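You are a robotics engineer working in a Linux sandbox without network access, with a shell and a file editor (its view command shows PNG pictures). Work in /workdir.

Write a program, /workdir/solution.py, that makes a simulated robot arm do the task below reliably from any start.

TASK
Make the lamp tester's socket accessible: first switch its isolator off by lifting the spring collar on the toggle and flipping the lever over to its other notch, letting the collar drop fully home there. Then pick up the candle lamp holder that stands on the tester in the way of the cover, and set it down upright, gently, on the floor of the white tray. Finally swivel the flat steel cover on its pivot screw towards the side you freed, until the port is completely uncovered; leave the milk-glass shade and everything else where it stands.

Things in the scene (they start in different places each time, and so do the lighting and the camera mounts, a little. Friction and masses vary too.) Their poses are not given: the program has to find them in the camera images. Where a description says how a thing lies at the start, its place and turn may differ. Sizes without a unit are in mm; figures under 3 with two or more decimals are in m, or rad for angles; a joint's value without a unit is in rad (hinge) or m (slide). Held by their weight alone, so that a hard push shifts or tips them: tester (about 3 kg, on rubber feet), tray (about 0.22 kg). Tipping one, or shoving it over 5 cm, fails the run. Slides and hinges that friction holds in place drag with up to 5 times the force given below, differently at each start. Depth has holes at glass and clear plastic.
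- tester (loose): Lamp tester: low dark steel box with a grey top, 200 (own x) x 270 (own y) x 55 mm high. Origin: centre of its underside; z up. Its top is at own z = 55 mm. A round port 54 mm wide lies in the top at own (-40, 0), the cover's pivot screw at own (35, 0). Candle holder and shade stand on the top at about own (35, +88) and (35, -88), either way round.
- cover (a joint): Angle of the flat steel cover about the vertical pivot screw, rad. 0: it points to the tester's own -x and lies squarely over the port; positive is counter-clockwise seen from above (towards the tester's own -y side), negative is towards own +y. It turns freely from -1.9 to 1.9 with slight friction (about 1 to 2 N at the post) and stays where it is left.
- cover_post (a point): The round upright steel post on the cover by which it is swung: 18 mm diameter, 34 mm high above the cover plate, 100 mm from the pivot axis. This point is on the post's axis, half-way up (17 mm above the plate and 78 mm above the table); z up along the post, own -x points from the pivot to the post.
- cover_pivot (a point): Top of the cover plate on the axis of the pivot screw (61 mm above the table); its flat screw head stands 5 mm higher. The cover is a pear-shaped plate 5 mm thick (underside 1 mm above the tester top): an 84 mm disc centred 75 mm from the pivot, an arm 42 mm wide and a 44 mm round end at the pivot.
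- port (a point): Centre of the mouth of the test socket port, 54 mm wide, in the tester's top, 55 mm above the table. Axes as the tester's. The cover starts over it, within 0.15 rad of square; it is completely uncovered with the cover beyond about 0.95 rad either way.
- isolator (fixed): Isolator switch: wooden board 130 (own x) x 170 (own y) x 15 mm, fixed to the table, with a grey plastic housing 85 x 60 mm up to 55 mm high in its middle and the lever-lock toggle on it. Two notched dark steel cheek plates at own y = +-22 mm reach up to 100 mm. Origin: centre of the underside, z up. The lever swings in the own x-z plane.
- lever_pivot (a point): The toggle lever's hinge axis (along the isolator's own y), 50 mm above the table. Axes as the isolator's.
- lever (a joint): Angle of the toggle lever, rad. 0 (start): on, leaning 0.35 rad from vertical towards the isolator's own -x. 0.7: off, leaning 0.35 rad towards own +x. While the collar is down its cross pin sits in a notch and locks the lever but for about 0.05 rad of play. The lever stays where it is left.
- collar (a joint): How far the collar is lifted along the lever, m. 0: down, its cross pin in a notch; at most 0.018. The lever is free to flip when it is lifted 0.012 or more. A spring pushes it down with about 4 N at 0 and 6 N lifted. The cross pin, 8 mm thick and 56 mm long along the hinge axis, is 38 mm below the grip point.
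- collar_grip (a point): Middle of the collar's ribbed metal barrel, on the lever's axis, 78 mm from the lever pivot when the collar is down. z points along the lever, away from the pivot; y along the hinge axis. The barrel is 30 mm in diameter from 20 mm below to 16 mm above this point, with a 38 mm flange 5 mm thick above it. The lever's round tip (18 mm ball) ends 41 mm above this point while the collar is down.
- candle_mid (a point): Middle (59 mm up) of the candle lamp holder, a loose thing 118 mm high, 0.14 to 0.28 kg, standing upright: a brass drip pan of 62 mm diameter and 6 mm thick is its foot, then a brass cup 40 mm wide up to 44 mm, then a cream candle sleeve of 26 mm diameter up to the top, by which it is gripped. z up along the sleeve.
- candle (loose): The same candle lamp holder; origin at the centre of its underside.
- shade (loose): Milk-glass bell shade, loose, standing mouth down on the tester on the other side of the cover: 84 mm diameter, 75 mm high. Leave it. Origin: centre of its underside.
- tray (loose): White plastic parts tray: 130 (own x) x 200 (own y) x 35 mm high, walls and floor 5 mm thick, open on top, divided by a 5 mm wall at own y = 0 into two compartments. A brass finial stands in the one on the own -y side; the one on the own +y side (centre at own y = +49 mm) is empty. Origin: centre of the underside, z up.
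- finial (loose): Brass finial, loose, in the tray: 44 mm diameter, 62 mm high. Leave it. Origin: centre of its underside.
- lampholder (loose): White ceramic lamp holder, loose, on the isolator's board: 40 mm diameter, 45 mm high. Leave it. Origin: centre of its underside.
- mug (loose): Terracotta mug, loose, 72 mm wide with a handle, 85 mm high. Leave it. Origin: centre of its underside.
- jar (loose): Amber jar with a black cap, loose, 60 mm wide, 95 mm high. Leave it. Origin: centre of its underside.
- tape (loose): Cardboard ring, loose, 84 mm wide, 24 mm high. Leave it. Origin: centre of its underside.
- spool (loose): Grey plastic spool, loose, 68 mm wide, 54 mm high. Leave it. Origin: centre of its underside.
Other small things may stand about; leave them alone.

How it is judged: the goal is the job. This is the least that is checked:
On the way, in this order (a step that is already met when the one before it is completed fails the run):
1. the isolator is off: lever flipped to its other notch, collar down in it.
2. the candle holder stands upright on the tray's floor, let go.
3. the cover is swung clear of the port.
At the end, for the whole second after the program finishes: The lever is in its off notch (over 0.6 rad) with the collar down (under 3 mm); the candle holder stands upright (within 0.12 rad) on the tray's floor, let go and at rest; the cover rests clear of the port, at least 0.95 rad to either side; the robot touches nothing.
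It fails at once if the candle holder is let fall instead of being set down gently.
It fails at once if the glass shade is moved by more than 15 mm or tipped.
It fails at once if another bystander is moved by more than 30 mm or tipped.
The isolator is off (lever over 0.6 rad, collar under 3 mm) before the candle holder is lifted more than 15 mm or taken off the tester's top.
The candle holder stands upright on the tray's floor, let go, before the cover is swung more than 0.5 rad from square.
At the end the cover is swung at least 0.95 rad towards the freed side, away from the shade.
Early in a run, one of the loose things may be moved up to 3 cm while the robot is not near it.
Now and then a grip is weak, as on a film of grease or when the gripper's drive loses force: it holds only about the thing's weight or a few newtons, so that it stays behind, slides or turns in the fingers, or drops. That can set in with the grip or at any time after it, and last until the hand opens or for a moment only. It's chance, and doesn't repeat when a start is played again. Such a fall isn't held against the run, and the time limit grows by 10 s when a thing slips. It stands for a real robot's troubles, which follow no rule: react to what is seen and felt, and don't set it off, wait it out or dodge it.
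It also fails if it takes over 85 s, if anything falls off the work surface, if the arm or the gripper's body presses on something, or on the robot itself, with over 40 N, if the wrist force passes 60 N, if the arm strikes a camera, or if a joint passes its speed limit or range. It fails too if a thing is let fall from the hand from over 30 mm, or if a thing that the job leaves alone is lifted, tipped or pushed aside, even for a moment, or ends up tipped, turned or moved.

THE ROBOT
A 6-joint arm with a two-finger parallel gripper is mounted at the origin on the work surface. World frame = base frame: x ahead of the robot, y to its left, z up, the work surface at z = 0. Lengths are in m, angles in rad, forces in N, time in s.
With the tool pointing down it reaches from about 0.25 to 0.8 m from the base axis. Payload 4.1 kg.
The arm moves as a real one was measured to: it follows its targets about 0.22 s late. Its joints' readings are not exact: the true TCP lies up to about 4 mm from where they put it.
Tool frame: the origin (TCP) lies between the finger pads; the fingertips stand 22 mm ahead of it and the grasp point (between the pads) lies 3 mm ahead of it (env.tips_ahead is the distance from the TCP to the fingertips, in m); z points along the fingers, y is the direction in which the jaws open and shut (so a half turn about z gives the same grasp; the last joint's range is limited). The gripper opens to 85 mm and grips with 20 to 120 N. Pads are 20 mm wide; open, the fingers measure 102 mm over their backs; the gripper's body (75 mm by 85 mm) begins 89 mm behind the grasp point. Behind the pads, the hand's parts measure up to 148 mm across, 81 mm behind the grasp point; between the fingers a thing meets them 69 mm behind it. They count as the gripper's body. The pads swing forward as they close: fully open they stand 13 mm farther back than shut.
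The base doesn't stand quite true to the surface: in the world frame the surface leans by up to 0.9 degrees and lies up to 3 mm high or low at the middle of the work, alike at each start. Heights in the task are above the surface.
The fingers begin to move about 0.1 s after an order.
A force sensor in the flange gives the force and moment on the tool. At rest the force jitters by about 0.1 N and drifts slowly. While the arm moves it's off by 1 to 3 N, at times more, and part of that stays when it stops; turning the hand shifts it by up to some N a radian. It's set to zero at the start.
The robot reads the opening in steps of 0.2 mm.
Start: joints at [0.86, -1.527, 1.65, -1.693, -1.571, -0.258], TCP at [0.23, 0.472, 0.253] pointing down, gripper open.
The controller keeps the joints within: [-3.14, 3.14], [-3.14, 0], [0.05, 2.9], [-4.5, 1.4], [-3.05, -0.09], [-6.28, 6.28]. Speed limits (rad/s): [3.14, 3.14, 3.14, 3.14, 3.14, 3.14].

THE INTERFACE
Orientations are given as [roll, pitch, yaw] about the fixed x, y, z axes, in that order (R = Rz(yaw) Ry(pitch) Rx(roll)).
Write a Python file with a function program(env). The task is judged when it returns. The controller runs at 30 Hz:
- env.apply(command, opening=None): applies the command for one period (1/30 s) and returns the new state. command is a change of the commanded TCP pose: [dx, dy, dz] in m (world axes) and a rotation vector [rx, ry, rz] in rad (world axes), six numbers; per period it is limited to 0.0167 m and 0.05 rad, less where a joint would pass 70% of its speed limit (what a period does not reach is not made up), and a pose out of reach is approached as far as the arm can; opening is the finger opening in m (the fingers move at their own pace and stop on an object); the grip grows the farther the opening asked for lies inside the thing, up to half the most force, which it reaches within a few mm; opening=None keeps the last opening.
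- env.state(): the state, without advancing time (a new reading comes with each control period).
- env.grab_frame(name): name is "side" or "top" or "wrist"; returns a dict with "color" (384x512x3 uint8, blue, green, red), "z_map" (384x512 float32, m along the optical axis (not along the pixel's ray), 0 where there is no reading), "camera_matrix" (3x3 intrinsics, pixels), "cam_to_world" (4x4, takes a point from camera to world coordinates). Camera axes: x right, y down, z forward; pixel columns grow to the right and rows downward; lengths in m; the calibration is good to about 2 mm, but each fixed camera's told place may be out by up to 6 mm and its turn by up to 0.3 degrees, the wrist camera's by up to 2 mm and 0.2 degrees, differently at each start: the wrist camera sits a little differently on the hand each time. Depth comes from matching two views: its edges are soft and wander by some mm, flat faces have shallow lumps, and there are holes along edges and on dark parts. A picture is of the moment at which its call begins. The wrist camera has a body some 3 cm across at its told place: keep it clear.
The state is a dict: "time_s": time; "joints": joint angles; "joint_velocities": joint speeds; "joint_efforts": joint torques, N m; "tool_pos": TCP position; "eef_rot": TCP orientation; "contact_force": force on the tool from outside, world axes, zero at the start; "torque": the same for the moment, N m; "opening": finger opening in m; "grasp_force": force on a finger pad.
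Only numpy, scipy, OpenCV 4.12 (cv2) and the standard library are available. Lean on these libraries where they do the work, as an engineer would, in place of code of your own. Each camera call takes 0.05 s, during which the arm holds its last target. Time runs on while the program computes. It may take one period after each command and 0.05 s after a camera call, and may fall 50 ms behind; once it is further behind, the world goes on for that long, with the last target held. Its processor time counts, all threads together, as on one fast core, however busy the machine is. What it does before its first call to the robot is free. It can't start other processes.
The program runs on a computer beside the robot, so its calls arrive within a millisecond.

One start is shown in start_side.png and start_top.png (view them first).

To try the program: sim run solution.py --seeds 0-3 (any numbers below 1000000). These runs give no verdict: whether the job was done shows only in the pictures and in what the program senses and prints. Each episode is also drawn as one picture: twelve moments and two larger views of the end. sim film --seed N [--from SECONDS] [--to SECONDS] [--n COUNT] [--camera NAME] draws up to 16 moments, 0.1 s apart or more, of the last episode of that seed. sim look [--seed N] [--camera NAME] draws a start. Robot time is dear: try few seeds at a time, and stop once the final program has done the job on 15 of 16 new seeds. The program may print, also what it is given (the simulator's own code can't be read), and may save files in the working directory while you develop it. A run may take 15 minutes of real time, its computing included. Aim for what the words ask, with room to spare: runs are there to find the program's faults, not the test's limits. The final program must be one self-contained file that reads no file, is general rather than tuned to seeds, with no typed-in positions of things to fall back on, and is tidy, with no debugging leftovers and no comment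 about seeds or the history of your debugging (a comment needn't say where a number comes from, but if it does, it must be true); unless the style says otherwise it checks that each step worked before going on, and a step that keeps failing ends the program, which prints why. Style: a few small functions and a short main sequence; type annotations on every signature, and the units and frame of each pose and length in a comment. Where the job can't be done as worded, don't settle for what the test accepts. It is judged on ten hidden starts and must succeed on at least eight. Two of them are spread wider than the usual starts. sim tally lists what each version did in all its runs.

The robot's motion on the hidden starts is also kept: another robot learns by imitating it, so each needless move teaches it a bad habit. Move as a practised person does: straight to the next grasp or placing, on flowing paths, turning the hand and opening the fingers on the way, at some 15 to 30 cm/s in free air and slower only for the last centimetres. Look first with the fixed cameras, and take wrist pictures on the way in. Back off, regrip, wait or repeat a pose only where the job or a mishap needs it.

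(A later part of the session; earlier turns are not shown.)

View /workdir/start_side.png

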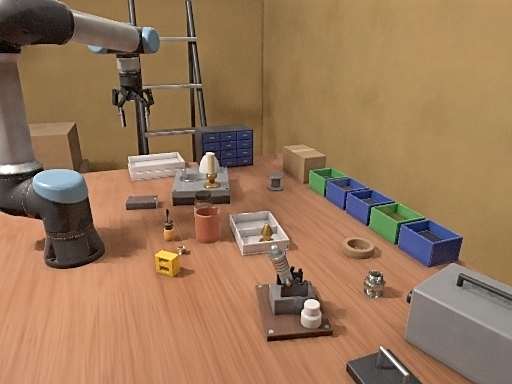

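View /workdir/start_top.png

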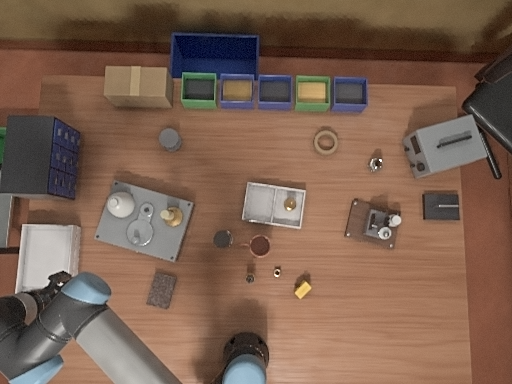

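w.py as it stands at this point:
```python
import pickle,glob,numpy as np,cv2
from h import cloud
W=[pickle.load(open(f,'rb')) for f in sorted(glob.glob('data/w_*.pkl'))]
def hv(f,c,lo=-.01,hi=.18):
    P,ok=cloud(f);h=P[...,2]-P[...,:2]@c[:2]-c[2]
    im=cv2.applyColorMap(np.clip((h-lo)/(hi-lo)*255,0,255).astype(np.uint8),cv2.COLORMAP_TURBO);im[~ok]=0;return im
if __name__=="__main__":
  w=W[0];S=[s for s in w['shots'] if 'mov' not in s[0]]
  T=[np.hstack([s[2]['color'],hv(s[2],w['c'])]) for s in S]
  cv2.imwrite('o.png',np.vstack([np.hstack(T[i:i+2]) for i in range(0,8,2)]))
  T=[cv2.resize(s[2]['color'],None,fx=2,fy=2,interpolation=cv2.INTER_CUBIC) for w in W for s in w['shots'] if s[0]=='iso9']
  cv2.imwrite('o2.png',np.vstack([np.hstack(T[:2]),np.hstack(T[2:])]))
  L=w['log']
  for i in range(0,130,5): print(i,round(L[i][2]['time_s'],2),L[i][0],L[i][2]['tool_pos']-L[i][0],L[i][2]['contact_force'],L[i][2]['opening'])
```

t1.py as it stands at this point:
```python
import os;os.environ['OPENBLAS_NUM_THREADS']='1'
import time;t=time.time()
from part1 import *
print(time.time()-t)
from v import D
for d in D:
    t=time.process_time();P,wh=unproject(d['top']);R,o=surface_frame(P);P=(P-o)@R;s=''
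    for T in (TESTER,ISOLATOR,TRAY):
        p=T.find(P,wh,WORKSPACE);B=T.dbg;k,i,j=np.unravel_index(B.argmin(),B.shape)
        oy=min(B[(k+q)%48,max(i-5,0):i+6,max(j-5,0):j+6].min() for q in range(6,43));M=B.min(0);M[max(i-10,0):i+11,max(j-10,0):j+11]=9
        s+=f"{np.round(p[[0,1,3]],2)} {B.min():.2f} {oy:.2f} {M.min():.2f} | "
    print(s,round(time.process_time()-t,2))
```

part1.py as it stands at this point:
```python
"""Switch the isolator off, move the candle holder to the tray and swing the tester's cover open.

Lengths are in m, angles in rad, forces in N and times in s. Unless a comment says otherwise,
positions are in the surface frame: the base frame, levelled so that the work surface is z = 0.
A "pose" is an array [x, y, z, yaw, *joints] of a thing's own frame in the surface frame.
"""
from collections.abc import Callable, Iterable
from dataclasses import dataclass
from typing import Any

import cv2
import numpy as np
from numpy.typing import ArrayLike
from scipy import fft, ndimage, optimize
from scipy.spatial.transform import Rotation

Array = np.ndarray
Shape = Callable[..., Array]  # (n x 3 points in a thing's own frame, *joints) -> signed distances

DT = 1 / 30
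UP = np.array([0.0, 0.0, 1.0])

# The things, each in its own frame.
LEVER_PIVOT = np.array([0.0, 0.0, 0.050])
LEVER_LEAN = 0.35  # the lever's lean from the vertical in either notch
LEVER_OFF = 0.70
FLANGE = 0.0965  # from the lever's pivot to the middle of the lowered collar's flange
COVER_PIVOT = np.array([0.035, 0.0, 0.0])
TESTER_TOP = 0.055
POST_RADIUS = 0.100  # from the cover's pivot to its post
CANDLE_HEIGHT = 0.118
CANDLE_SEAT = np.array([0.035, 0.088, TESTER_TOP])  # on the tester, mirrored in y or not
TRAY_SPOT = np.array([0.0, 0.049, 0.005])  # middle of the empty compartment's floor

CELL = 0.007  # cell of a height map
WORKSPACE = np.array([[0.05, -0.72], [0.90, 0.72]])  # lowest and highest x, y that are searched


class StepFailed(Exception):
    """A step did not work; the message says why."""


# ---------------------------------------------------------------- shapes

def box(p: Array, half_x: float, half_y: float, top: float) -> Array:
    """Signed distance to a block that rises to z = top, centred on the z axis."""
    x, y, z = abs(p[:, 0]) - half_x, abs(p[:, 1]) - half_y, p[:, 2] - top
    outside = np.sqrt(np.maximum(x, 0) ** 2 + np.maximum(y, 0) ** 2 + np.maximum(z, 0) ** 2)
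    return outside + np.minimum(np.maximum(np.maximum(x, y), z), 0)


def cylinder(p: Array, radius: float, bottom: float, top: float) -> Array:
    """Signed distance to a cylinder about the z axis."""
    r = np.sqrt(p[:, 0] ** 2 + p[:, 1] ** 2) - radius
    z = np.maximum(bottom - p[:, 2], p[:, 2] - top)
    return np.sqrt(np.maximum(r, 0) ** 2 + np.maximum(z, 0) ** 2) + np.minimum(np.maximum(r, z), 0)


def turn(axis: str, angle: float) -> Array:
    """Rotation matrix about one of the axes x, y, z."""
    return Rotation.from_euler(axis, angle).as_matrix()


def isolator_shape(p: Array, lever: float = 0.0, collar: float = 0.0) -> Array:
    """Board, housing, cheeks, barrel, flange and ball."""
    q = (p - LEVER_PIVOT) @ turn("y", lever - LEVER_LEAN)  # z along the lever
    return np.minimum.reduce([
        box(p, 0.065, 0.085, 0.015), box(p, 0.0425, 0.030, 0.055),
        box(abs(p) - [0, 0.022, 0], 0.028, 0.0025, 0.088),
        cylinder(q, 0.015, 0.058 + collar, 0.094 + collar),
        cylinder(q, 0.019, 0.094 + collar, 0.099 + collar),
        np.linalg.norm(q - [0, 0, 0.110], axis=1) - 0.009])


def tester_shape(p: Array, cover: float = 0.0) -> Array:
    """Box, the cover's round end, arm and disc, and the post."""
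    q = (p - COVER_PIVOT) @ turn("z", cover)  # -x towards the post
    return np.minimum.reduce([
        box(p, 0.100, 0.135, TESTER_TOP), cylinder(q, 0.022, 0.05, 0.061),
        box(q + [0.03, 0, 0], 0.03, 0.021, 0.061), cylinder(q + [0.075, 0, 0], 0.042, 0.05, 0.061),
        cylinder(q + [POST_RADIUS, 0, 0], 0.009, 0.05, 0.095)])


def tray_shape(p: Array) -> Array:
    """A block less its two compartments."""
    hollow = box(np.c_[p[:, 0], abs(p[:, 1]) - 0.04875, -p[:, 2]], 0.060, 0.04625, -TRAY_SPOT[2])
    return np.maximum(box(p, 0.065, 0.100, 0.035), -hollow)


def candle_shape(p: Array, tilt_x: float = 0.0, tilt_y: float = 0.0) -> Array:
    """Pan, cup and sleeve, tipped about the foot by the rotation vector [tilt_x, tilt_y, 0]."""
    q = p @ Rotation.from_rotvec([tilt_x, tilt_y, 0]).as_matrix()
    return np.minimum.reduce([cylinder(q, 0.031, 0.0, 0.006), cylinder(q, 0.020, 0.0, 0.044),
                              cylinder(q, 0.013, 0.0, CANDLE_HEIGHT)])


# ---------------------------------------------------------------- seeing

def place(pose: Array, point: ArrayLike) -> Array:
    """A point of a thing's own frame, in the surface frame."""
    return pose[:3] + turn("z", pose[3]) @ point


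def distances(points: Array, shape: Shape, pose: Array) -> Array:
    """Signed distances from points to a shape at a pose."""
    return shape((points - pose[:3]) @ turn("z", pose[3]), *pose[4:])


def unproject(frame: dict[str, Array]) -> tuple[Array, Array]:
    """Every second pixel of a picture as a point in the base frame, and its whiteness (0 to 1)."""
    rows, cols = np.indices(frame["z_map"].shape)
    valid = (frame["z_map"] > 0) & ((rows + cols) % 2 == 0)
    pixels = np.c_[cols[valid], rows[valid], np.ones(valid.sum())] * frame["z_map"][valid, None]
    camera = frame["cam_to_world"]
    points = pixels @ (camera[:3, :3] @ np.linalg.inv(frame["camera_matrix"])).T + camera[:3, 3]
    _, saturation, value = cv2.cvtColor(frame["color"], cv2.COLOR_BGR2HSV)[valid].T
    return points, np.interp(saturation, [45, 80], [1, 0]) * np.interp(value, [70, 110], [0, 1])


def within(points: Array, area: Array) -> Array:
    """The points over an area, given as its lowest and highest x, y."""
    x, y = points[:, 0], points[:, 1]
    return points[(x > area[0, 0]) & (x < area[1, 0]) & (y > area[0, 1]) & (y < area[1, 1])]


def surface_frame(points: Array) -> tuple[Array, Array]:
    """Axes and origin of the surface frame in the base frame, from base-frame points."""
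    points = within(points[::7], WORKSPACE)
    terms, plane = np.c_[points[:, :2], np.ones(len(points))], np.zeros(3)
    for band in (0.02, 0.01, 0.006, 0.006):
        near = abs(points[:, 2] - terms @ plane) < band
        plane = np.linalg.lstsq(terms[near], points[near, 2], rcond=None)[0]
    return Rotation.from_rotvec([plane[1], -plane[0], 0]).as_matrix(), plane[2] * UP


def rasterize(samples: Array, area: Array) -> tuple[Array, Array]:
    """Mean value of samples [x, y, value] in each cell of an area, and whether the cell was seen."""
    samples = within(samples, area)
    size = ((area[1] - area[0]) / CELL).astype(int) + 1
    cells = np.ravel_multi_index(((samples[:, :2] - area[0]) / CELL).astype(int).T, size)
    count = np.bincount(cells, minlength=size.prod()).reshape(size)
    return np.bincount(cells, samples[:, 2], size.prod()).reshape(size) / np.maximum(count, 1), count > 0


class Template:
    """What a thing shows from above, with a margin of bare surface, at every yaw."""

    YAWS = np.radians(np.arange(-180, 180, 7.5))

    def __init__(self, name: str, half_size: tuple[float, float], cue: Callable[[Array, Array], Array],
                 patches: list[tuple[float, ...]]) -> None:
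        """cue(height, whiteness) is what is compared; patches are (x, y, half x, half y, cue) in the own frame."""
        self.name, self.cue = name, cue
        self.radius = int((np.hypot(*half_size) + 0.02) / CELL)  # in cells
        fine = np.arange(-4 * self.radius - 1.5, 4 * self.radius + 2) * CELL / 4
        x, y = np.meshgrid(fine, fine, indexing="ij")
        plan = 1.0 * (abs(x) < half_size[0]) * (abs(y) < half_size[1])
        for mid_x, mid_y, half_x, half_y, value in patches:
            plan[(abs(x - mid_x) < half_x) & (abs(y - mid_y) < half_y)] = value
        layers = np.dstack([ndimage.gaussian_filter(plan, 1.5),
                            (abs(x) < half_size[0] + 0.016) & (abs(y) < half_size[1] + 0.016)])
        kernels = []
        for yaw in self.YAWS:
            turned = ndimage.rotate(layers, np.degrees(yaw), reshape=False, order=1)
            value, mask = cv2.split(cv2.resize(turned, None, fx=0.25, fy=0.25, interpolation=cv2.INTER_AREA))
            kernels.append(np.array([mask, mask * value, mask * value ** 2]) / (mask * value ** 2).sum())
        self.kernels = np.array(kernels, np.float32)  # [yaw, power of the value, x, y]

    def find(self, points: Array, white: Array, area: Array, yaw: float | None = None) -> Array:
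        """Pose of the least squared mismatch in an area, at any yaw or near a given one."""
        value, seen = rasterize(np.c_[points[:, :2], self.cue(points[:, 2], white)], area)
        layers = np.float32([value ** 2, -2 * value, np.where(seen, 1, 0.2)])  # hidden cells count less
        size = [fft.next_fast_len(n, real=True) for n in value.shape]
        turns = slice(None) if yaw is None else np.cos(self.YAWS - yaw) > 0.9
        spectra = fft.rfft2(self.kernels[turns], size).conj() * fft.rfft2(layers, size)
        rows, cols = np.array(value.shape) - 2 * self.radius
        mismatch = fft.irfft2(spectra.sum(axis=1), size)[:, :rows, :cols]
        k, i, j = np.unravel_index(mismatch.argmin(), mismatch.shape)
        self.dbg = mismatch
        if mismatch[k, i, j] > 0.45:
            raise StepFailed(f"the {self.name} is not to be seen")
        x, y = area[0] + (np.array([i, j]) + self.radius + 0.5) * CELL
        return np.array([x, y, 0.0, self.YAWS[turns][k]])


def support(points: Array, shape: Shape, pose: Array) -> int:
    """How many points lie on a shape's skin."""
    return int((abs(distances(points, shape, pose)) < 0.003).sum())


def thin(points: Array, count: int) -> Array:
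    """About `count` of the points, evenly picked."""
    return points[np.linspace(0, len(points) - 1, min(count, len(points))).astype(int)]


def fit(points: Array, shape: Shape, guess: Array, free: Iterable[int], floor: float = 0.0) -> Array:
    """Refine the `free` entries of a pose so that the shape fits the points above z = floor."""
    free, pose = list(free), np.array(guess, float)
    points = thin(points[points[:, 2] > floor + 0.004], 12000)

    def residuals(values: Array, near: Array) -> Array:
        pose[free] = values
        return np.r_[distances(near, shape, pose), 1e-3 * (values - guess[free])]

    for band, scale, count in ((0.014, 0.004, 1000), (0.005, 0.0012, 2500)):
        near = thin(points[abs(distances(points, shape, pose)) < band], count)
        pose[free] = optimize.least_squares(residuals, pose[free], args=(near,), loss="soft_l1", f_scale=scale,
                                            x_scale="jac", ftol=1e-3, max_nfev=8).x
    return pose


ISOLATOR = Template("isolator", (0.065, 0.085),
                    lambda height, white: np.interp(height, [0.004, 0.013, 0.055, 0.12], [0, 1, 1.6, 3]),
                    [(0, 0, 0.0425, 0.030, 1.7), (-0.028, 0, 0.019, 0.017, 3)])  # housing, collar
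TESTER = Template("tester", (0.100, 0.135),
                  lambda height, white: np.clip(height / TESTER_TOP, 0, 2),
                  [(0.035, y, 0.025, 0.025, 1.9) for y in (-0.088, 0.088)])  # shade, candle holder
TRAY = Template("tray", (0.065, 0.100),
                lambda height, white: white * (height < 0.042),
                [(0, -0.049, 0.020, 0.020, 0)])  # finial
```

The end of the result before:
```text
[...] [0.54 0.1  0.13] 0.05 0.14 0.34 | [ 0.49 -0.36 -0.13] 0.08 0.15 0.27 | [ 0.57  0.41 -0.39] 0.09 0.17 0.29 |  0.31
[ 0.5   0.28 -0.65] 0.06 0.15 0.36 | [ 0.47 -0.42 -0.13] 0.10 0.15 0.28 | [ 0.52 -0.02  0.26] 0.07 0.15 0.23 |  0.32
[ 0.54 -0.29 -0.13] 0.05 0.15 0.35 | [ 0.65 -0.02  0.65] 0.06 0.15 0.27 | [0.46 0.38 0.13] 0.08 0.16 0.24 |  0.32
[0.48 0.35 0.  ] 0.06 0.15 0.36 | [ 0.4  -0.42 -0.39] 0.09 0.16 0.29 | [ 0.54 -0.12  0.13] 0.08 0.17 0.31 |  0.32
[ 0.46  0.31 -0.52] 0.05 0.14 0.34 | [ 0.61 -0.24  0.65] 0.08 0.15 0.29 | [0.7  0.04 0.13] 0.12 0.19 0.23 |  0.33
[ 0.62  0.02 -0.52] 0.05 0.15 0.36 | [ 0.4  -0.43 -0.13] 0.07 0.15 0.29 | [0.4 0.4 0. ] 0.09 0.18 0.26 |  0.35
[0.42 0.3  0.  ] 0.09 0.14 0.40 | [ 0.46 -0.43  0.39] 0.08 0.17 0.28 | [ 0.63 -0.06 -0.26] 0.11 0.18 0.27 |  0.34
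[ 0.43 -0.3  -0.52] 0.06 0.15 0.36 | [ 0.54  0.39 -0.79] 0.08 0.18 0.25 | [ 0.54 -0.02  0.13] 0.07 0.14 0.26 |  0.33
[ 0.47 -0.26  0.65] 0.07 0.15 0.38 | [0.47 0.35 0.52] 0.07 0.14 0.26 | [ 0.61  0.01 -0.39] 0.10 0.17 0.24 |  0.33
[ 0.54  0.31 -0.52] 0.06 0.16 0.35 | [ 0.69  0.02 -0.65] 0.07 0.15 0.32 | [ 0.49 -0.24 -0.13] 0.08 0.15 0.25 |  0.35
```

```bash
cd /workdir; sed -i 's/np.where(seen, 1, 0.2)/np.where(seen, 1, 0.35)/' part1.py; cat > t2.py <<'E'
import os;os.environ['OPENBLAS_NUM_THREADS']='1'
import time
from part1 import *
from w import W
np.set_printoptions(precision=4,suppress=True)
for w in W:
    P,wh=unproject(w['top']);R,o=surface_frame(P);P=(P-o)@R
    c={T:T.find(P,wh,WORKSPACE) for T in (TESTER,ISOLATOR,TRAY)};print(list(c.values()))
    for n,s,f in w['shots']:
        t=time.process_time()
        P,wh=unproject(f);Q=(P-s['tool_pos'])@Rotation.from_euler('xyz',s['eef_rot']).as_matrix();k=Q[:,2]>.035;P=(P[k]-o)@R;wh=wh[k]
        T,sh,j=(ISOLATOR,isolator_shape,[0,0]) if 'iso' in n else (TRAY,tray_shape,[]) if 'tray' in n else (TESTER,tester_shape,[0])
        fl=np.median(P[abs(P[:,2])<.012,2]);r=T.radius*CELL+.05
        t1=time.process_time()
        g=T.find(P-fl*UP,wh,c[T][:2]+[[-r],[r]],c[T][3]);g[2]=fl
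        t2=time.process_time()
        p=fit(P,sh,np.r_[g,j],range(4+len(j)),fl)
        t3=time.process_time()
        ex=''
        if T is TESTER:
            gs=[np.r_[place(p,CANDLE_SEAT*[1,sg,1]),0,0,0] for sg in(1,-1)]
            tall=P[(P[:,2]>.15)]
            for gg in gs:
                nr=tall[np.hypot(*(tall[:,:2]-gg[:2]).T)<.04]
                if len(nr)>50: ex=str(fit(P,candle_shape,gg,range(6)if 0 else[0,1,2,4,5],p[2]+.055))+str(gg[:3])
        print(n.ljust(11),round(fl,4),round(T.dbg.min(),2),p,np.round([t1-t,t2-t1,t3-t2],3),ex)
E
python3 t2.py
```

```text
[array([ 0.4035, -0.3595,  0.    , -0.7854]), array([ 0.5295, -0.0025,  0.    ,  0.    ]), array([ 0.5015,  0.4035,  0.    , -0.3927])]
iso16_mov   -0.0006 0.05 [ 0.5279 -0.0048 -0.0007  0.0063 -0.0145 -0.    ] [0.042 0.013 0.096] 
iso16       -0.0003 0.12 [ 0.5279 -0.0051 -0.0006  0.0082 -0.0107  0.0001] [0.038 0.011 0.105] 
iso9_mov    -0.0006 0.11 [ 0.528  -0.0052 -0.0009 -0.0006 -0.0195 -0.    ] [0.038 0.013 0.077] 
iso9        -0.0006 0.1 [ 0.5281 -0.0058 -0.0008  0.0064 -0.021  -0.0001] [0.049 0.014 0.083] 
tes30_mov   -0.0007 0.09 [ 0.4006 -0.3622 -0.0004 -0.7786  0.0519] [0.037 0.014 0.063] [ 0.3664 -0.4445  0.0548  0.     -0.0022 -0.005 ][ 0.3637 -0.4494  0.0546]
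tes30       -0.0007 0.09 [ 0.3997 -0.3622 -0.0002 -0.7844  0.0483] [0.04  0.014 0.06 ] [ 0.3661 -0.4451  0.055   0.     -0.0071 -0.0095][ 0.3623 -0.4492  0.0548]
tesL_mov    -0.0003 0.1 [ 0.4    -0.3621 -0.0006 -0.7692  0.0413] [0.037 0.014 0.082] [ 0.3658 -0.4452  0.0546  0.     -0.0047  0.0025][ 0.3639 -0.4497  0.0544]
tesL        0.0001 0.1 [ 0.4009 -0.3617 -0.001  -0.7739  0.0561] [0.039 0.014 0.086] 
tesR_mov    -0.0003 0.11 [ 0.3983 -0.3619 -0.0001 -0.7732  0.03  ] [0.037 0.015 0.072] [ 0.3651 -0.4453  0.0549  0.     -0.0065 -0.0073][ 0.3618 -0.4493  0.0549]
tesR        -0.0005 0.11 [ 0.3973 -0.3622  0.0001 -0.7775  0.0339] [0.038 0.014 0.074] [ 0.3644 -0.4445  0.0552  0.     -0.0023 -0.0047][ 0.3605 -0.4494  0.0551]
post_mov    -0.0013 0.12 [ 0.3985 -0.3629 -0.0001 -0.7651  0.0218] [0.036 0.014 0.065] [ 0.3658 -0.4443  0.0549  0.     -0.0009 -0.0111][ 0.3628 -0.4506  0.0549]
post        -0.0014 0.11 [ 0.3992 -0.3603 -0.0005 -0.7775  0.0516] [0.039 0.014 0.099] [ 0.3667 -0.445   0.0549  0.     -0.0073 -0.0069][ 0.3624 -0.4476  0.0545]
tray26_mov  -0.001 0.1 [ 0.4976  0.4047 -0.001  -0.3822] [0.039 0.011 0.043] 
tray26      -0.0009 0.1 [ 0.4978  0.4048 -0.001  -0.3836] [0.039 0.011 0.046] 
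tray17_mov  -0.0007 0.13 [ 0.4979  0.4042 -0.001  -0.3813] [0.041 0.012 0.042] 
tray17      -0.0004 0.14 [ 0.4979  0.404  -0.0009 -0.3822] [0.041 0.012 0.044] 
[array([ 0.6345, -0.0795,  0.    , -0.2618]), array([ 0.4175, -0.4295,  0.    , -0.7854]), array([0.5365, 0.3895, 0.    , 0.    ])]
iso16_mov   0.001 0.08 [ 0.4183 -0.4305  0.0011 -0.8203 -0.0144 -0.0003] [0.042 0.011 0.101] 
iso16       0.0011 0.06 [ 0.418  -0.4309  0.0011 -0.8146 -0.0086 -0.0003] [0.041 0.011 0.074] 
iso9_mov    0.0008 0.13 [ 0.4179 -0.4308  0.0008 -0.8153 -0.0156 -0.0002] [0.04  0.012 0.076] 
iso9        0.0008 0.14 [ 0.4173 -0.4307  0.0008 -0.8123 -0.0127 -0.0005] [0.04  0.013 0.091] 
tes30_mov   0.0013 0.09 [ 0.6347 -0.0751  0.0022 -0.2965 -0.1327] [0.039 0.013 0.086] [ 0.6965 -0.0046  0.0585  0.      0.0182 -0.0084][ 0.6939 -0.0012  0.0572]
tes30       0.0017 0.1 [ 0.6351 -0.0743  0.0021 -0.2972 -0.116 ] [0.04  0.014 0.08 ] [ 0.696  -0.0051  0.0584  0.      0.0117 -0.0056][ 0.6944 -0.0004  0.0571]
tesL_mov    0.0022 0.09 [ 0.6353 -0.074   0.0018 -0.2977 -0.1068] [0.037 0.015 0.078] [ 0.6965 -0.0057  0.0578  0.      0.0098 -0.0093][ 0.6946 -0.0002  0.0568]
tesL        0.0029 0.09 [ 0.635  -0.0741  0.0015 -0.2995 -0.1102] [0.038 0.014 0.092] [ 0.6968 -0.0066  0.0576  0.      0.0059 -0.0028][ 0.6944 -0.0004  0.0565]
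tesR_mov    0.0013 0.12 [ 0.6329 -0.0759  0.002  -0.3023 -0.1239] [0.038 0.014 0.092] [ 0.6956 -0.0056  0.0582  0.      0.0201 -0.0079][ 0.6925 -0.0023  0.057 ]
tesR        0.0009 0.12 [ 0.6329 -0.0749  0.0023 -0.3049 -0.1103] [0.038 0.014 0.072] 
post_mov    0.0003 0.12 [ 0.6348 -0.0748  0.0021 -0.288  -0.1202] [0.038 0.014 0.088] [ 0.6963 -0.0048  0.0586  0.      0.0201 -0.0153][ 0.6933 -0.0004  0.0571]
post        0.0008 0.1 [ 0.6321 -0.0728  0.0017 -0.2969 -0.1271] [0.04  0.014 0.097] [ 0.6969 -0.0045  0.058   0.      0.0143 -0.0137][0.6913 0.0011 0.0567]
tray26_mov  0.0037 0.09 [0.5366 0.3929 0.0038 0.0272] [0.038 0.011 0.048] 
tray26      0.0039 0.08 [0.537  0.3929 0.0039 0.0254] [0.038 0.011 0.048] 
tray17_mov  0.0041 0.1 [0.5369 0.3924 0.0038 0.0287] [0.038 0.012 0.043] 
tray17      0.0044 0.12 [0.5369 0.3922 0.004  0.0295] [0.038 0.012 0.049] 
[array([ 0.6065, -0.0445,  0.    , -0.1309]), array([ 0.4525, -0.4155,  0.    , -0.1309]), array([0.5225, 0.2565, 0.    , 0.    ])]
iso16_mov   0.0028 0.04 [ 0.4543 -0.4267  0.0031 -0.1216 -0.0223  0.0001] [0.039 0.013 0.068] 
iso16       0.003 0.05 [ 0.4542 -0.4266  0.0031 -0.1251 -0.018   0.0003] [0.039 0.012 0.068] 
iso9_mov    0.0027 0.05 [ 0.4538 -0.4263  0.0028 -0.1262 -0.0138  0.0001] [0.042 0.012 0.087] 
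iso9        0.0029 0.11 [ 0.4542 -0.4266  0.0029 -0.1217 -0.0186  0.0001] [0.04  0.012 0.087] 
tes30_mov   0.0009 0.09 [ 0.6083 -0.0545  0.0011 -0.1507  0.067 ] [0.04  0.013 0.082] [ 0.6595  0.0255  0.0566  0.      0.0005 -0.0124][0.6561 0.0272 0.0561]
tes30       0.0009 0.08 [ 0.6088 -0.0555  0.001  -0.1477  0.0499] [0.04  0.014 0.067] [ 0.6599  0.0255  0.0566  0.      0.0055 -0.0065][0.6564 0.0264 0.056 ]
tesL_mov    0.0008 0.09 [ 0.609  -0.0543  0.0007 -0.153   0.0864] [0.039 0.014 0.073] [ 0.6603  0.024   0.0561  0.     -0.0042 -0.0154][0.657  0.0273 0.0557]
tesL        0.001 0.09 [ 0.6098 -0.0536  0.0005 -0.1552  0.0951] [0.04  0.014 0.088] [ 0.6607  0.024   0.056   0.      0.0043 -0.0159][0.658  0.028  0.0555]
tesR_mov    0.0012 0.11 [ 0.6078 -0.0555  0.0011 -0.1527  0.0719] [0.04  0.014 0.1  ] [ 0.6585  0.0251  0.0565  0.      0.008  -0.0041][0.6558 0.0261 0.0561]
tesR        0.0016 0.11 [ 0.6071 -0.0566  0.0013 -0.1542  0.0556] [0.04  0.014 0.065] 
post_mov    0.0006 0.11 [ 0.6087 -0.0544  0.0011 -0.1565  0.072 ] [0.038 0.014 0.071] [ 0.6588  0.0259  0.0568  0.      0.0109 -0.0084][0.657  0.0271 0.0561]
post        0.0001 0.11 [ 0.6078 -0.0529  0.0008 -0.1369  0.0761] [0.039 0.014 0.087] [ 0.6601  0.0259  0.0565  0.      0.0056 -0.0105][0.6545 0.0295 0.0558]
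tray26_mov  -0.0008 0.14 [ 0.5239  0.2482 -0.0008  0.046 ] [0.038 0.011 0.046] 
tray26      -0.0008 0.14 [ 0.5245  0.248  -0.0009  0.0416] [0.044 0.011 0.051] 
tray17_mov  -0.0009 0.16 [ 0.5244  0.248  -0.001   0.0455] [0.038 0.012 0.049] 
tray17      -0.0008 0.16 [ 0.5244  0.2479 -0.0011  0.0457] [0.037 0.012 0.046] 
[array([0.5785, 0.3055, 0.    , 0.    ]), array([ 0.7115, -0.0865,  0.    , -0.6545]), array([ 0.5155, -0.2755,  0.    , -0.2618])]
iso16_mov   0.0 0.07 [ 0.7062 -0.0864 -0.0001 -0.6935  0.0015  0.0001] [0.038 0.012 0.088] 
iso16       0.0001 0.06 [ 0.706  -0.0869  0.0001 -0.7001 -0.0029  0.0002] [0.038 0.012 0.097] 
iso9_mov    -0.0 0.08 [ 0.7059 -0.0871 -0.0001 -0.7002 -0.0079  0.0004] [0.039 0.013 0.09 ] 
iso9        0.0002 0.13 [ 0.7065 -0.0869  0.0002 -0.7022 -0.0117  0.0004] [0.039 0.014 0.089] 
tes30_mov   -0.0 0.12 [ 0.5662  0.3065  0.0006 -0.0272 -0.0653] [0.038 0.013 0.071] [ 0.5781  0.2199  0.0557  0.      0.0085 -0.0014][0.5988 0.2176 0.0556]
tes30       0.0003 0.12 [ 0.5667  0.3072  0.0007 -0.0201 -0.0543] [0.034 0.012 0.085] [ 0.5782  0.2197  0.0557  0.     -0.0045  0.0037][0.5999 0.2185 0.0557]
tesL_mov    0.0004 0.12 [ 0.5673  0.306   0.0005 -0.0007 -0.0777] [0.04  0.014 0.083] [ 0.6002  0.2298  0.0624  0.      0.0543 -0.0349][0.6023 0.218  0.0555]
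tesL        0.0008 0.1 [ 0.5677  0.3061  0.0005 -0.0013 -0.0736] [0.037 0.019 0.067] 
tesR_mov    0.0001 0.14 [ 0.5664  0.3062  0.0007 -0.0027 -0.0768] [0.036 0.014 0.071] [ 0.5974  0.2273  0.0624  0.     -0.0314  0.0125][0.6011 0.2181 0.0557]
tesR        0.0 0.13 [ 0.5661  0.3053  0.0009 -0.0101 -0.0793] [0.043 0.014 0.095] [ 0.5967  0.2181  0.0628  0.     -0.0012 -0.0014][0.6002 0.2169 0.0559]
post_mov    0.0 0.14 [ 0.5673  0.3055  0.0009  0.0073 -0.0944] [0.04  0.013 0.071] [ 0.6008  0.2284  0.0625  0.      0.0644 -0.0568][0.6029 0.2178 0.0559]
post        0.0005 0.11 [ 0.5655  0.3066  0.0009 -0.0211 -0.0814] [0.035 0.013 0.062] [ 0.5791  0.2203  0.0559  0.      0.0015 -0.0034][0.5987 0.2179 0.0559]
tray26_mov  0.0005 0.14 [ 0.5111 -0.2706  0.0006 -0.2674] [0.037 0.01  0.034] 
tray26      0.0006 0.15 [ 0.5111 -0.2704  0.0007 -0.27  ] [0.037 0.011 0.03 ] 
tray17_mov  0.0006 0.13 [ 0.5107 -0.2707  0.0006 -0.2709] [0.037 0.011 0.032] 
tray17      0.001 0.18 [ 0.5117 -0.2671  0.0008 -0.2673] [0.038 0.012 0.033]
```

```bash
cd /workdir; python3 - <<'E'
s=open('part1.py').read()
def cut(a,b,new=''):
    global s
    i=s.index(a);j=s.index(b,i) if b else len(s);s=s[:i]+new+s[j:]
cut('def unproject','def within','''def unproject(frame: dict[str, Array], stride: int) -> tuple[Array, Array]:
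    """Every stride-th row and column of a picture as base-frame points, and their whiteness (0 to 1)."""
    depth, camera = frame["z_map"][::stride, ::stride], frame["cam_to_world"]
    rows, cols = np.nonzero(depth)
    pixels = np.array([cols * stride, rows * stride, np.ones(len(rows))]) * depth[rows, cols]
    points = (camera[:3, :3] @ np.linalg.inv(frame["camera_matrix"]) @ pixels).T + camera[:3, 3]
    _, saturation, value = cv2.cvtColor(frame["color"][::stride, ::stride], cv2.COLOR_BGR2HSV)[rows, cols].T
    return points, np.interp(saturation, [45, 80], [1, 0]) * np.interp(value, [70, 110], [0, 1])


''')
s=s.replace("        self.dbg = mismatch\n","")
s=s.replace("from collections.abc","from collections import deque\nfrom collections.abc")
s=s.replace('''CELL = 0.007''','''# The hand, in the tool frame.
GRASP_AHEAD = 0.003  # from the TCP to the grasp point
SLEEVE_GRIP = 0.074  # height on the candle holder at which it is gripped
POST_GRIP = 0.091  # TCP height over the surface when the post is gripped

TRIES = 4
CRUISE = 0.28  # m/s in free air
MARGIN = 0.035  # kept over the things that are passed
CELL = 0.007''')
open('part1.py','w').write(s)
E
cat > part2.py <<'E'


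# ---------------------------------------------------------------- moving

def pointing_down(yaw: float) -> Rotation:
    """Tool attitude with the fingers straight down and the camera's side towards `yaw`."""
    return Rotation.from_euler("xz", [np.pi, yaw])


def rounded(corners: list[Array], radius: float = 0.06) -> Array:
    """Points along a polyline whose corners are rounded off."""
    path, t = [corners[0]], np.linspace(0, 1, 12)[:, None]
    for before, corner, after in zip(corners, corners[1:], corners[2:]):
        back, ahead = path[-1] - corner, (after - corner) * 0.6
        back, ahead = (leg * min(1, radius / (np.linalg.norm(leg) + 1e-9)) for leg in (back, ahead))
        path.extend(corner + (1 - t) ** 2 * back + t ** 2 * ahead)
    return np.array(path + [corners[-1]])


def ease(share: ArrayLike) -> Array:
    """A smooth ramp from 0 to 1."""
    share = np.clip(share, 0, 1)
    return share * share * (3 - 2 * share)


class Arm:
    """The robot, seen from the surface frame: `target` and `attitude` are commanded, `pos` and `rot` read."""

    def __init__(self, env: Any, axes: Array, origin: Array) -> None:
        self.env, self.axes, self.origin = env, axes, origin
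        self.forces: deque[Array] = deque(maxlen=8)
        self.read(env.state())
        self.target, self.attitude, self.speed, self.zero = self.pos, self.rot, 0.0, np.zeros(3)

    def read(self, state: dict[str, Any]) -> None:
        self.pos = (state["tool_pos"] - self.origin) @ self.axes
        self.rot = Rotation.from_matrix(self.axes.T) * Rotation.from_euler("xyz", state["eef_rot"])
        self.opening, self.grip = state["opening"], state["grasp_force"]
        self.forces.append(state["contact_force"] @ self.axes)

    def tare(self) -> None:
        """Take the force of the last moments as zero."""
        self.zero = np.mean(self.forces, axis=0)

    def force(self) -> Array:
        """Smoothed force on the tool since the last tare."""
        return np.mean(list(self.forces)[-3:], axis=0) - self.zero

    def step(self, target: Array, attitude: Rotation | None = None, opening: float | None = None) -> None:
        """Command a TCP pose for one period."""
        attitude = self.attitude if attitude is None else attitude
        spin = (attitude * self.attitude.inv()).as_rotvec()
        self.read(self.env.apply(np.r_[self.axes @ (target - self.target), self.axes @ spin], opening))
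        self.target, self.attitude = target, attitude

    def follow(self, corners: list[Array], speed: float = CRUISE, attitude: Rotation | None = None,
               opening: float | None = None, short: float = 0.0, stop: Callable[[], bool] = bool) -> bool:
        """Flow along TCP waypoints, turning on the way; hand over in motion `short` of the end.

        Returns False if `stop` cut the move off.
        """
        path, start = rounded([self.target, *corners]), self.attitude
        marks = np.r_[0, np.cumsum(np.linalg.norm(np.diff(path, axis=0), axis=1))]
        length, done = max(marks[-1] - short, 1e-4), 0.0
        spin = np.zeros(3) if attitude is None else (attitude * start.inv()).as_rotvec()
        speed = min(speed, 0.9 * length / (np.linalg.norm(spin) + 1e-9))  # at most 1.35 rad/s
        end_speed = 0.12 if short else 0.0
        while done < length:
            braking = np.sqrt(end_speed ** 2 + 2 * 0.45 * (length - done))
            self.speed = min(self.speed + 0.8 * DT, speed, braking)
            done = min(done + self.speed * DT, length)
            self.step(np.array([np.interp(done, marks, axis) for axis in path.T]),
                      Rotation.from_rotvec(spin * ease(done / length)) * start, opening)
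            if stop():
                self.speed = 0.0
                return False
        self.speed = min(self.speed, end_speed)
        return True

    def settle(self, tolerance: float = 0.002) -> None:
        """Let the arm catch up with its target."""
        for _ in range(20):
            if np.linalg.norm(self.pos - self.target) < tolerance:
                return
            self.step(self.target)

    def close_on(self, width: float, bite: float, give: Array | None = None) -> bool:
        """Grip a thing, asking for `bite` less than its width and yielding along `give`; True if it is held."""
        self.settle(0.004)
        openings = []
        for i in range(45):
            self.step(self.target + (0 if give is None else self.yielding(give)), opening=width - bite)
            openings.append(self.opening)
            if self.grip < 1:
                self.tare()
            if i > 6 and abs(openings[-4] - self.opening) < 0.0005:
                break
        return self.grip > 2 and abs(self.opening - width) < 0.006

    def release(self, opening: float) -> None:
        """Open the fingers until they are off the thing."""
        held = self.opening
        for _ in range(20):
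            self.step(self.target, opening=opening)
            if self.opening > min(held + 0.008, opening - 0.002):
                return

    def yielding(self, axis: Array, slack: float = 2.5) -> Array:
        """One period's move that gives way to a force of more than `slack` along an axis."""
        push = self.force() @ axis
        return axis * np.clip(np.sign(push) * max(abs(push) - slack, 0) * 0.00015, -0.01, 0.01) * DT

    def look(self) -> tuple[Array, Array]:
        """Points of a wrist picture, less those of the hand, and their whiteness."""
        self.read(self.env.state())
        points, white = unproject(self.env.grab_frame("wrist"), 2)
        points = (points - self.origin) @ self.axes
        tool = (points - self.pos) @ self.rot.as_matrix()
        between = (abs(tool[:, 1]) < self.opening / 2 - 0.003) & (tool[:, 2] > -0.05)
        keep = between | (tool[:, 2] > self.env.tips_ahead + 0.008)
        return points[keep], white[keep]


# ---------------------------------------------------------------- the scene

@dataclass
class Scene:
    """What is known of the things."""

    heights: Array  # height map of the workspace [x, y], without the candle holder
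    isolator: Array  # pose with lever angle and collar lift
    tester: Array  # pose with cover angle
    tray: Array  # pose
    candle: Array  # pose with the two tilts of candle_shape
    side: float  # +1 or -1: the side, in the tester's own y, on which the candle holder stood

    def highest(self, start: Array, end: Array, reach: float) -> float:
        """Height of the tallest thing within `reach` of a line on the surface."""
        lane = np.zeros(self.heights.shape, np.uint8)
        a, b = (((p[:2] - WORKSPACE[0]) / CELL).astype(int)[::-1].tolist() for p in (start, end))
        cv2.line(lane, a, b, 1, int(2 * reach / CELL) + 1)
        return float(self.heights[lane > 0].max(initial=0))


def about(point: Array, reach: float) -> Array:
    """The square area about a point."""
    return point[:2] + np.array([[-reach], [reach]])


def find_sleeve(points: Array, seat: Array) -> Array | None:
    """Pose of a candle holder that stands within a few cm of a seat, if there is one."""
    near = within(points, about(seat, 0.06))
    top = near[abs(near[:, 2] - seat[2] - CANDLE_HEIGHT) < 0.022]
    return np.r_[np.median(top[:, :2], axis=0), seat[2], 0, 0, 0] if len(top) >= 8 else None


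def survey(env: Any) -> tuple[Arm, Scene]:
    """Find everything roughly with the top camera."""
    points, white = unproject(env.grab_frame("top"), 1)
    axes, origin = surface_frame(points)
    points = (points - origin) @ axes
    low = points[:, 2] < 0.3  # leaves out the arm
    points, white = points[low], white[low]
    isolator, tester, tray = (thing.find(points, white, WORKSPACE) for thing in (ISOLATOR, TESTER, TRAY))
    for side in (1.0, -1.0):
        candle = find_sleeve(points, place(tester, CANDLE_SEAT * [1, side, 1]))
        if candle is not None:
            break
    else:
        raise StepFailed("no candle holder stands on the tester")
    own = np.linalg.norm(points[:, :2] - candle[:2], axis=1) < 0.04
    points[own, 2] = np.minimum(points[own, 2], TESTER_TOP)
    points = points[np.linalg.norm(points[:, :2], axis=1) > 0.18]  # leaves out the robot's base
    heights = rasterize(points, WORKSPACE)[0]
    return Arm(env, axes, origin), Scene(heights, np.r_[isolator, 0, 0], np.r_[tester, 0], tray, candle, side)


def locate(points: Array, white: Array, template: Template, shape: Shape, pose: Array) -> Array:
    """A thing's pose from a wrist picture; it may have been shifted by some cm from `pose`."""
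    floor = float(np.median(points[abs(points[:, 2]) < 0.012, 2]))
    area = about(pose, template.radius * CELL + 0.05)
    guess = template.find(points - floor * UP, white, area, pose[3])
    guess = np.r_[guess[:2], floor, guess[3], pose[4:]]
    return fit(within(points, area), shape, guess, range(len(guess)), floor)


def best_fit(points: Array, shape: Shape, guesses: list[Array], free: Iterable[int], floor: float) -> Array:
    """Refine the one of several guesses that most points above z = floor agree with."""
    sample = thin(points[points[:, 2] > floor + 0.004], 1500)
    return fit(points, shape, max(guesses, key=lambda pose: support(sample, shape, pose)), free, floor)


def approach(arm: Arm, scene: Scene, goal: Array, yaw: float, opening: float) -> None:
    """Cross with the empty hand to where it turns down to a TCP goal and has a good view of it."""
    clear = scene.highest(arm.target, goal, 0.08) + arm.env.tips_ahead + MARGIN
    height = max(clear, goal[2] + 0.125)
    over = [np.r_[arm.target[:2], max(clear, arm.target[2] + 0.01)], np.r_[goal[:2], height]]
    arm.follow([*over, goal], CRUISE, pointing_down(yaw), opening, short=min(height - goal[2] - 0.015, 0.13))


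def descend(arm: Arm, goal: Array, attitude: Rotation, opening: float, run_in: float) -> None:
    """Slide the open fingers over a thing, the last `run_in` straight along the fingers."""
    back = -attitude.apply(UP)
    entry = goal + back * max(run_in, 0.6 * ((arm.target - goal) @ back))
    arm.tare()
    if not (arm.follow([entry], 0.18, attitude, opening, short=0.005) and
            arm.follow([goal], 0.18, stop=lambda: arm.force() @ back > 15)):
        arm.follow([entry])
        raise StepFailed("the fingers ran into something")


def withdraw(arm: Arm, opening: float, distance: float) -> None:
    """Let go and start backing off along the fingers."""
    arm.release(opening)
    arm.follow([arm.target - arm.attitude.apply(UP) * (distance + 0.01)], short=0.01)


def guide(arm: Arm, path: Array, attitudes: list[Rotation], gives: list[Array], limit: float) -> bool:
    """Move a held part along a TCP path, a point per period, yielding along `gives`; False if it jams."""
    shift = arm.target - path[0]
    for point, attitude, give in zip(path, attitudes, gives):
        shift = shift + arm.yielding(give)
        arm.step(point + shift, attitude)
        if np.linalg.norm(arm.force()) > limit:
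            for _ in range(3):
                arm.step((arm.target + arm.pos) / 2)
            return False
    arm.settle(0.001)
    return True


# ---------------------------------------------------------------- the isolator

def flange_at(isolator: Array, lever: float, collar: float) -> Array:
    """Middle of the collar's flange."""
    return place(isolator, LEVER_PIVOT + turn("y", lever - LEVER_LEAN) @ UP * (FLANGE + collar))


def flip_lever(arm: Arm, isolator: Array) -> bool:
    """With the collar in the fingers: lift it, swing the lever over and let the collar down."""
    lever, collar, lifted = isolator[4], isolator[5], 0.0155
    t = np.arange(0, 2.1, DT)
    levers = lever + (LEVER_OFF - lever) * ease((t - 0.5) / 1.15)
    collars = collar + (lifted - collar) * ease(t / 0.55) - lifted * ease((t - 1.6) / 0.45)
    path = np.array([flange_at(isolator, *joints) for joints in zip(levers, collars)])
    hinge = turn("z", isolator[3])[:, 1]
    return guide(arm, path, [arm.attitude] * len(t), [hinge] * len(t), limit=28)


def switch_off(arm: Arm, scene: Scene) -> None:
    """Flip the isolator's lever to its off notch, and see that the collar is home."""
    opening = 0.060
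    approach(arm, scene, flange_at(scene.isolator, 0, 0), scene.isolator[3], opening)
    pose = locate(*arm.look(), ISOLATOR, isolator_shape, scene.isolator)
    for _ in range(TRIES):
        attitude = pointing_down(pose[3])
        descend(arm, flange_at(pose, *pose[4:]) + GRASP_AHEAD * UP, attitude, opening, 0.035)
        if arm.close_on(0.038, 0.008, attitude.apply([0, 1, 0])):
            flip_lever(arm, pose)
        withdraw(arm, opening, 0.055)
        guesses = [np.r_[pose[:4], lever, collar] for lever in np.arange(0, 0.75, 0.05) for collar in (0, 0.012)]
        pose = best_fit(within(arm.look()[0], about(pose, 0.07)), isolator_shape, guesses, (4, 5), pose[2] + 0.10)
        if pose[4] > 0.62 and pose[5] < 0.003:
            return
        print(f"lever at {pose[4]:.2f} rad, collar {1000 * pose[5]:.0f} mm up: not off yet")
    raise StepFailed("the isolator would not switch off")


# ---------------------------------------------------------------- the candle holder

def move_candle(arm: Arm, scene: Scene) -> None:
    opening = 0.060
    grip = (SLEEVE_GRIP + GRASP_AHEAD) * UP
    approach(arm, scene, scene.candle[:3] + grip, scene.tester[3], opening)
    points, white = arm.look()
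    c = find_sleeve(points, scene.candle[:3])
    c = fit(within(points, about(c, 0.05)), candle_shape, c, (0, 1, 2), TESTER_TOP + 0.004)
    descend(arm, c[:3] + grip, arm.attitude, opening, 0.07)
    arm.close_on(0.026, 0.010)
    off = arm.target - c[:3]
    spot = place(scene.tray, TRAY_SPOT)
    h = max(scene.highest(c, spot, 0.07) + MARGIN, 0.10)
    arm.follow([np.r_[c[:2], h] + off, np.r_[spot[:2], h] + off, spot + off], 0.25, short=0.085)
    points, white = arm.look()
    scene.tray = locate(points, white, TRAY, tray_shape, scene.tray)
    c2 = fit(points, candle_shape, np.r_[arm.pos - off, 0, 0, 0], (0, 1, 2, 4, 5))
    spot = place(scene.tray, TRAY_SPOT)
    arm.follow([spot + off + 0.04 * UP, spot + off - 0.001 * UP], 0.15)
    arm.settle(0.0002)
    withdraw(arm, opening, 0.08)
    points, white = arm.look()
    c2 = fit(points, candle_shape, np.r_[spot, 0, 0, 0], (0, 1, 2, 4, 5), spot[2])


# ---------------------------------------------------------------- the cover

def post_at(tester: Array, cover: float) -> Array:
    """TCP position for gripping the cover's post."""
    return place(tester, COVER_PIVOT + turn("z", cover) @ [-POST_RADIUS, 0, POST_GRIP])


def swing_cover(arm: Arm, tester: Array, goal: float) -> bool:
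    """With the post in the fingers: take it round the pivot to a cover angle, the hand turning along."""
    count = int((0.4 + abs(goal - tester[4])) / DT)
    angles = tester[4] + (goal - tester[4]) * ease(np.linspace(0, 1, count))
    path = np.array([post_at(tester, angle) for angle in angles])
    yaws = tester[3] + angles
    return guide(arm, path, [pointing_down(yaw) for yaw in yaws], [turn("z", yaw)[:, 0] for yaw in yaws], limit=25)


def open_cover(arm: Arm, scene: Scene) -> None:
    """Swing the cover to the freed side, and see that it stays clear of the port."""
    opening, sense = 0.045, -scene.side
    approach(arm, scene, post_at(scene.tester, 0), scene.tester[3], opening)
    pose = locate(*arm.look(), TESTER, tester_shape, scene.tester)
    for _ in range(TRIES):
        descend(arm, post_at(pose, pose[4]), pointing_down(pose[3] + pose[4]), opening, 0.035)
        if arm.close_on(0.018, 0.004):
            swing_cover(arm, pose, sense * 1.3)
        withdraw(arm, opening, 0.08)
        guesses = [np.r_[pose[:4], sense * angle] for angle in np.arange(-0.2, 1.7, 0.06)]
        pose = best_fit(within(arm.look()[0], about(pose, 0.16)), tester_shape, guesses, (4,), pose[2] + 0.0545)
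        if sense * pose[4] > 1.1:
            arm.settle()
            return
        print(f"cover at {pose[4]:.2f} rad: not clear yet")
    raise StepFailed("the cover would not swing clear")


def program(env: Any) -> None:
    try:
        arm, scene = survey(env)
        switch_off(arm, scene)
        move_candle(arm, scene)
        open_cover(arm, scene)
        print("done")
    except StepFailed as reason:
        print(f"stopped: {reason}")
E
cat > harness.py <<'E'


# ---- dev harness
import pickle as _pk, time as _tm, traceback as _tb
_LOG=[];_FR=[];_EV=[];_ENV=[None];_ARM=[None]
np.set_printoptions(precision=4,suppress=True,linewidth=200)
class _E:
    def __init__(s,e): s.e=e;s.tips_ahead=e.tips_ahead;s.t=0;s.op=None
    def state(s): return s.e.state()
    def apply(s,c,opening=None):
        if opening is not None: s.op=opening
        o=_inject(s,opening) if '_inject' in globals() else opening
        st=s.e.apply(c,o);s.t=st['time_s'];s.st=st;a=_ARM[0]
        _LOG.append((st,np.array(c),s.op,a.target.copy() if a else None,a.pos.copy() if a else None,a.zero.copy() if a else None));return st
    def grab_frame(s,n):
        f=s.e.grab_frame(n);_FR.append((n,s.e.state(),f));return f
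def _wrap(n,owner=None):
    f=getattr(owner,n) if owner else globals()[n]
    def g(*a,**k):
        if owner is Arm: _ARM[0]=a[0]
        t=_ENV[0].t;i=len(_LOG);r=f(*a,**k);_EV.append((n,t,_ENV[0].t,r if isinstance(r,(np.ndarray,bool,np.bool_,tuple)) and n!='look' else None,i,len(_LOG)));return r
    setattr(owner,n,g) if owner else globals().__setitem__(n,g)
for _n in 'fit descend guide withdraw approach switch_off move_candle open_cover touch_down held_candle find_fallen carry pick_up set_down'.split():
    if _n in globals(): _wrap(_n)
for _n in ('close_on','follow','look'): _wrap(_n,Arm)
_prog=program
def program(env):
    e=_ENV[0]=_E(env);tag=f'{_tm.time()%1e5:.2f}'
    print('log',tag)
    try: _prog(e)
    except Exception: print(_tb.format_exc())
    finally:
        a=_ARM[0]
        _pk.dump(dict(log=_LOG,fr=_FR,ev=_EV,axes=a.axes if a else None,origin=a.origin if a else None),open(f'data/r_{tag}.pkl','wb'))
    for n,t0,t1,r,i,j in _EV:
        if n in('fit','close_on','guide','touch_down'):
            F=[np.linalg.norm(l[0]['contact_force']@a.axes-l[5]) for l in _LOG[i:j]]
            print(f'{n} {t0:.1f}-{t1:.1f}',r,f"F{max(F):.0f} op{_LOG[j-1][0]['opening']*1e3:.1f} g{_LOG[j-1][0]['grasp_force']:.0f}" if F else '')
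E
cat > b.sh <<'E'
cat part1.py part2.py > solution.py; cat solution.py harness.py $1 > dev.py
E
sh b.sh; sim run dev.py --seeds 0-1
```

```text
seed 0: ran (31.37 s, 0.14 s of it while the program computed)
  peaks (forces smoothed over 0.04 s; joint_speed as a share of its limit): {'wrist_N': 30.2, 'joint_speed': 0.32}
  printed:
    log 16320.97
    cover at 0.30 rad: not clear yet
    cover at 0.59 rad: not clear yet
    done
    fit 2.8-2.8 [ 0.5277 -0.0042 -0.0009  0.0141 -0.0109 -0.0002] 
    close_on 3.8-4.4 True F20 op33.7 g61
    guide 4.4-7.2 True F18 op33.7 g62
    fit 7.8-7.8 [ 0.5277 -0.0042 -0.0009  0.0141  0.6833 -0.0009] 
    fit 9.7-9.7 [ 0.365  -0.4443  0.0546  0.      0.      0.    ] 
    close_on 10.5-11.2 True F4 op24.3 g59
    fit 15.8-15.8 [ 0.4976  0.4042 -0.001  -0.381 ] 
    fit 15.8-15.8 [ 0.5194  0.4463  0.1272  0.     -0.0011 -0.0034] 
    fit 18.0-18.0 [ 0.5158  0.45    0.0038  0.      0.0075 -0.0058] 
    fit 21.0-21.0 [ 0.4001 -0.3598 -0.0008 -0.7512  0.0395] 
    close_on 21.9-22.6 True F11 op14.9 g42
    guide 22.6-23.3 False F33 op14.9 g43
    fit 24.0-24.0 [ 0.4001 -0.3598 -0.0008 -0.7512  0.3017] 
    close_on 24.7-25.3 True F13 op14.9 g42
    guide 25.3-26.0 False F30 op14.9 g43
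    fit 26.7-26.7 [ 0.4001 -0.3598 -0.0008 -0.7512  0.592 ] 
    close_on 27.4-28.1 True F12 op14.9 g42
    guide 28.1-29.0 False F26 op14.9 g43
    fit 29.7-29.7 [ 0.4001 -0.3598 -0.0008 -0.7512  1.1007] 
seed 1: stopped at 14.81 s: the force at the wrist passed 60 N (14.81 s, 0.13 s of it while the program computed)
  peaks (forces smoothed over 0.04 s; joint_speed as a share of its limit): {'wrist_N': 61.21, 'joint_speed': 0.28}
  printed:
    log 16320.88
seed 0 drawn, picture: /workdir/pics/film_30_0.png
seed 1 drawn, picture: /workdir/pics/film_30_1.png
2 run
```

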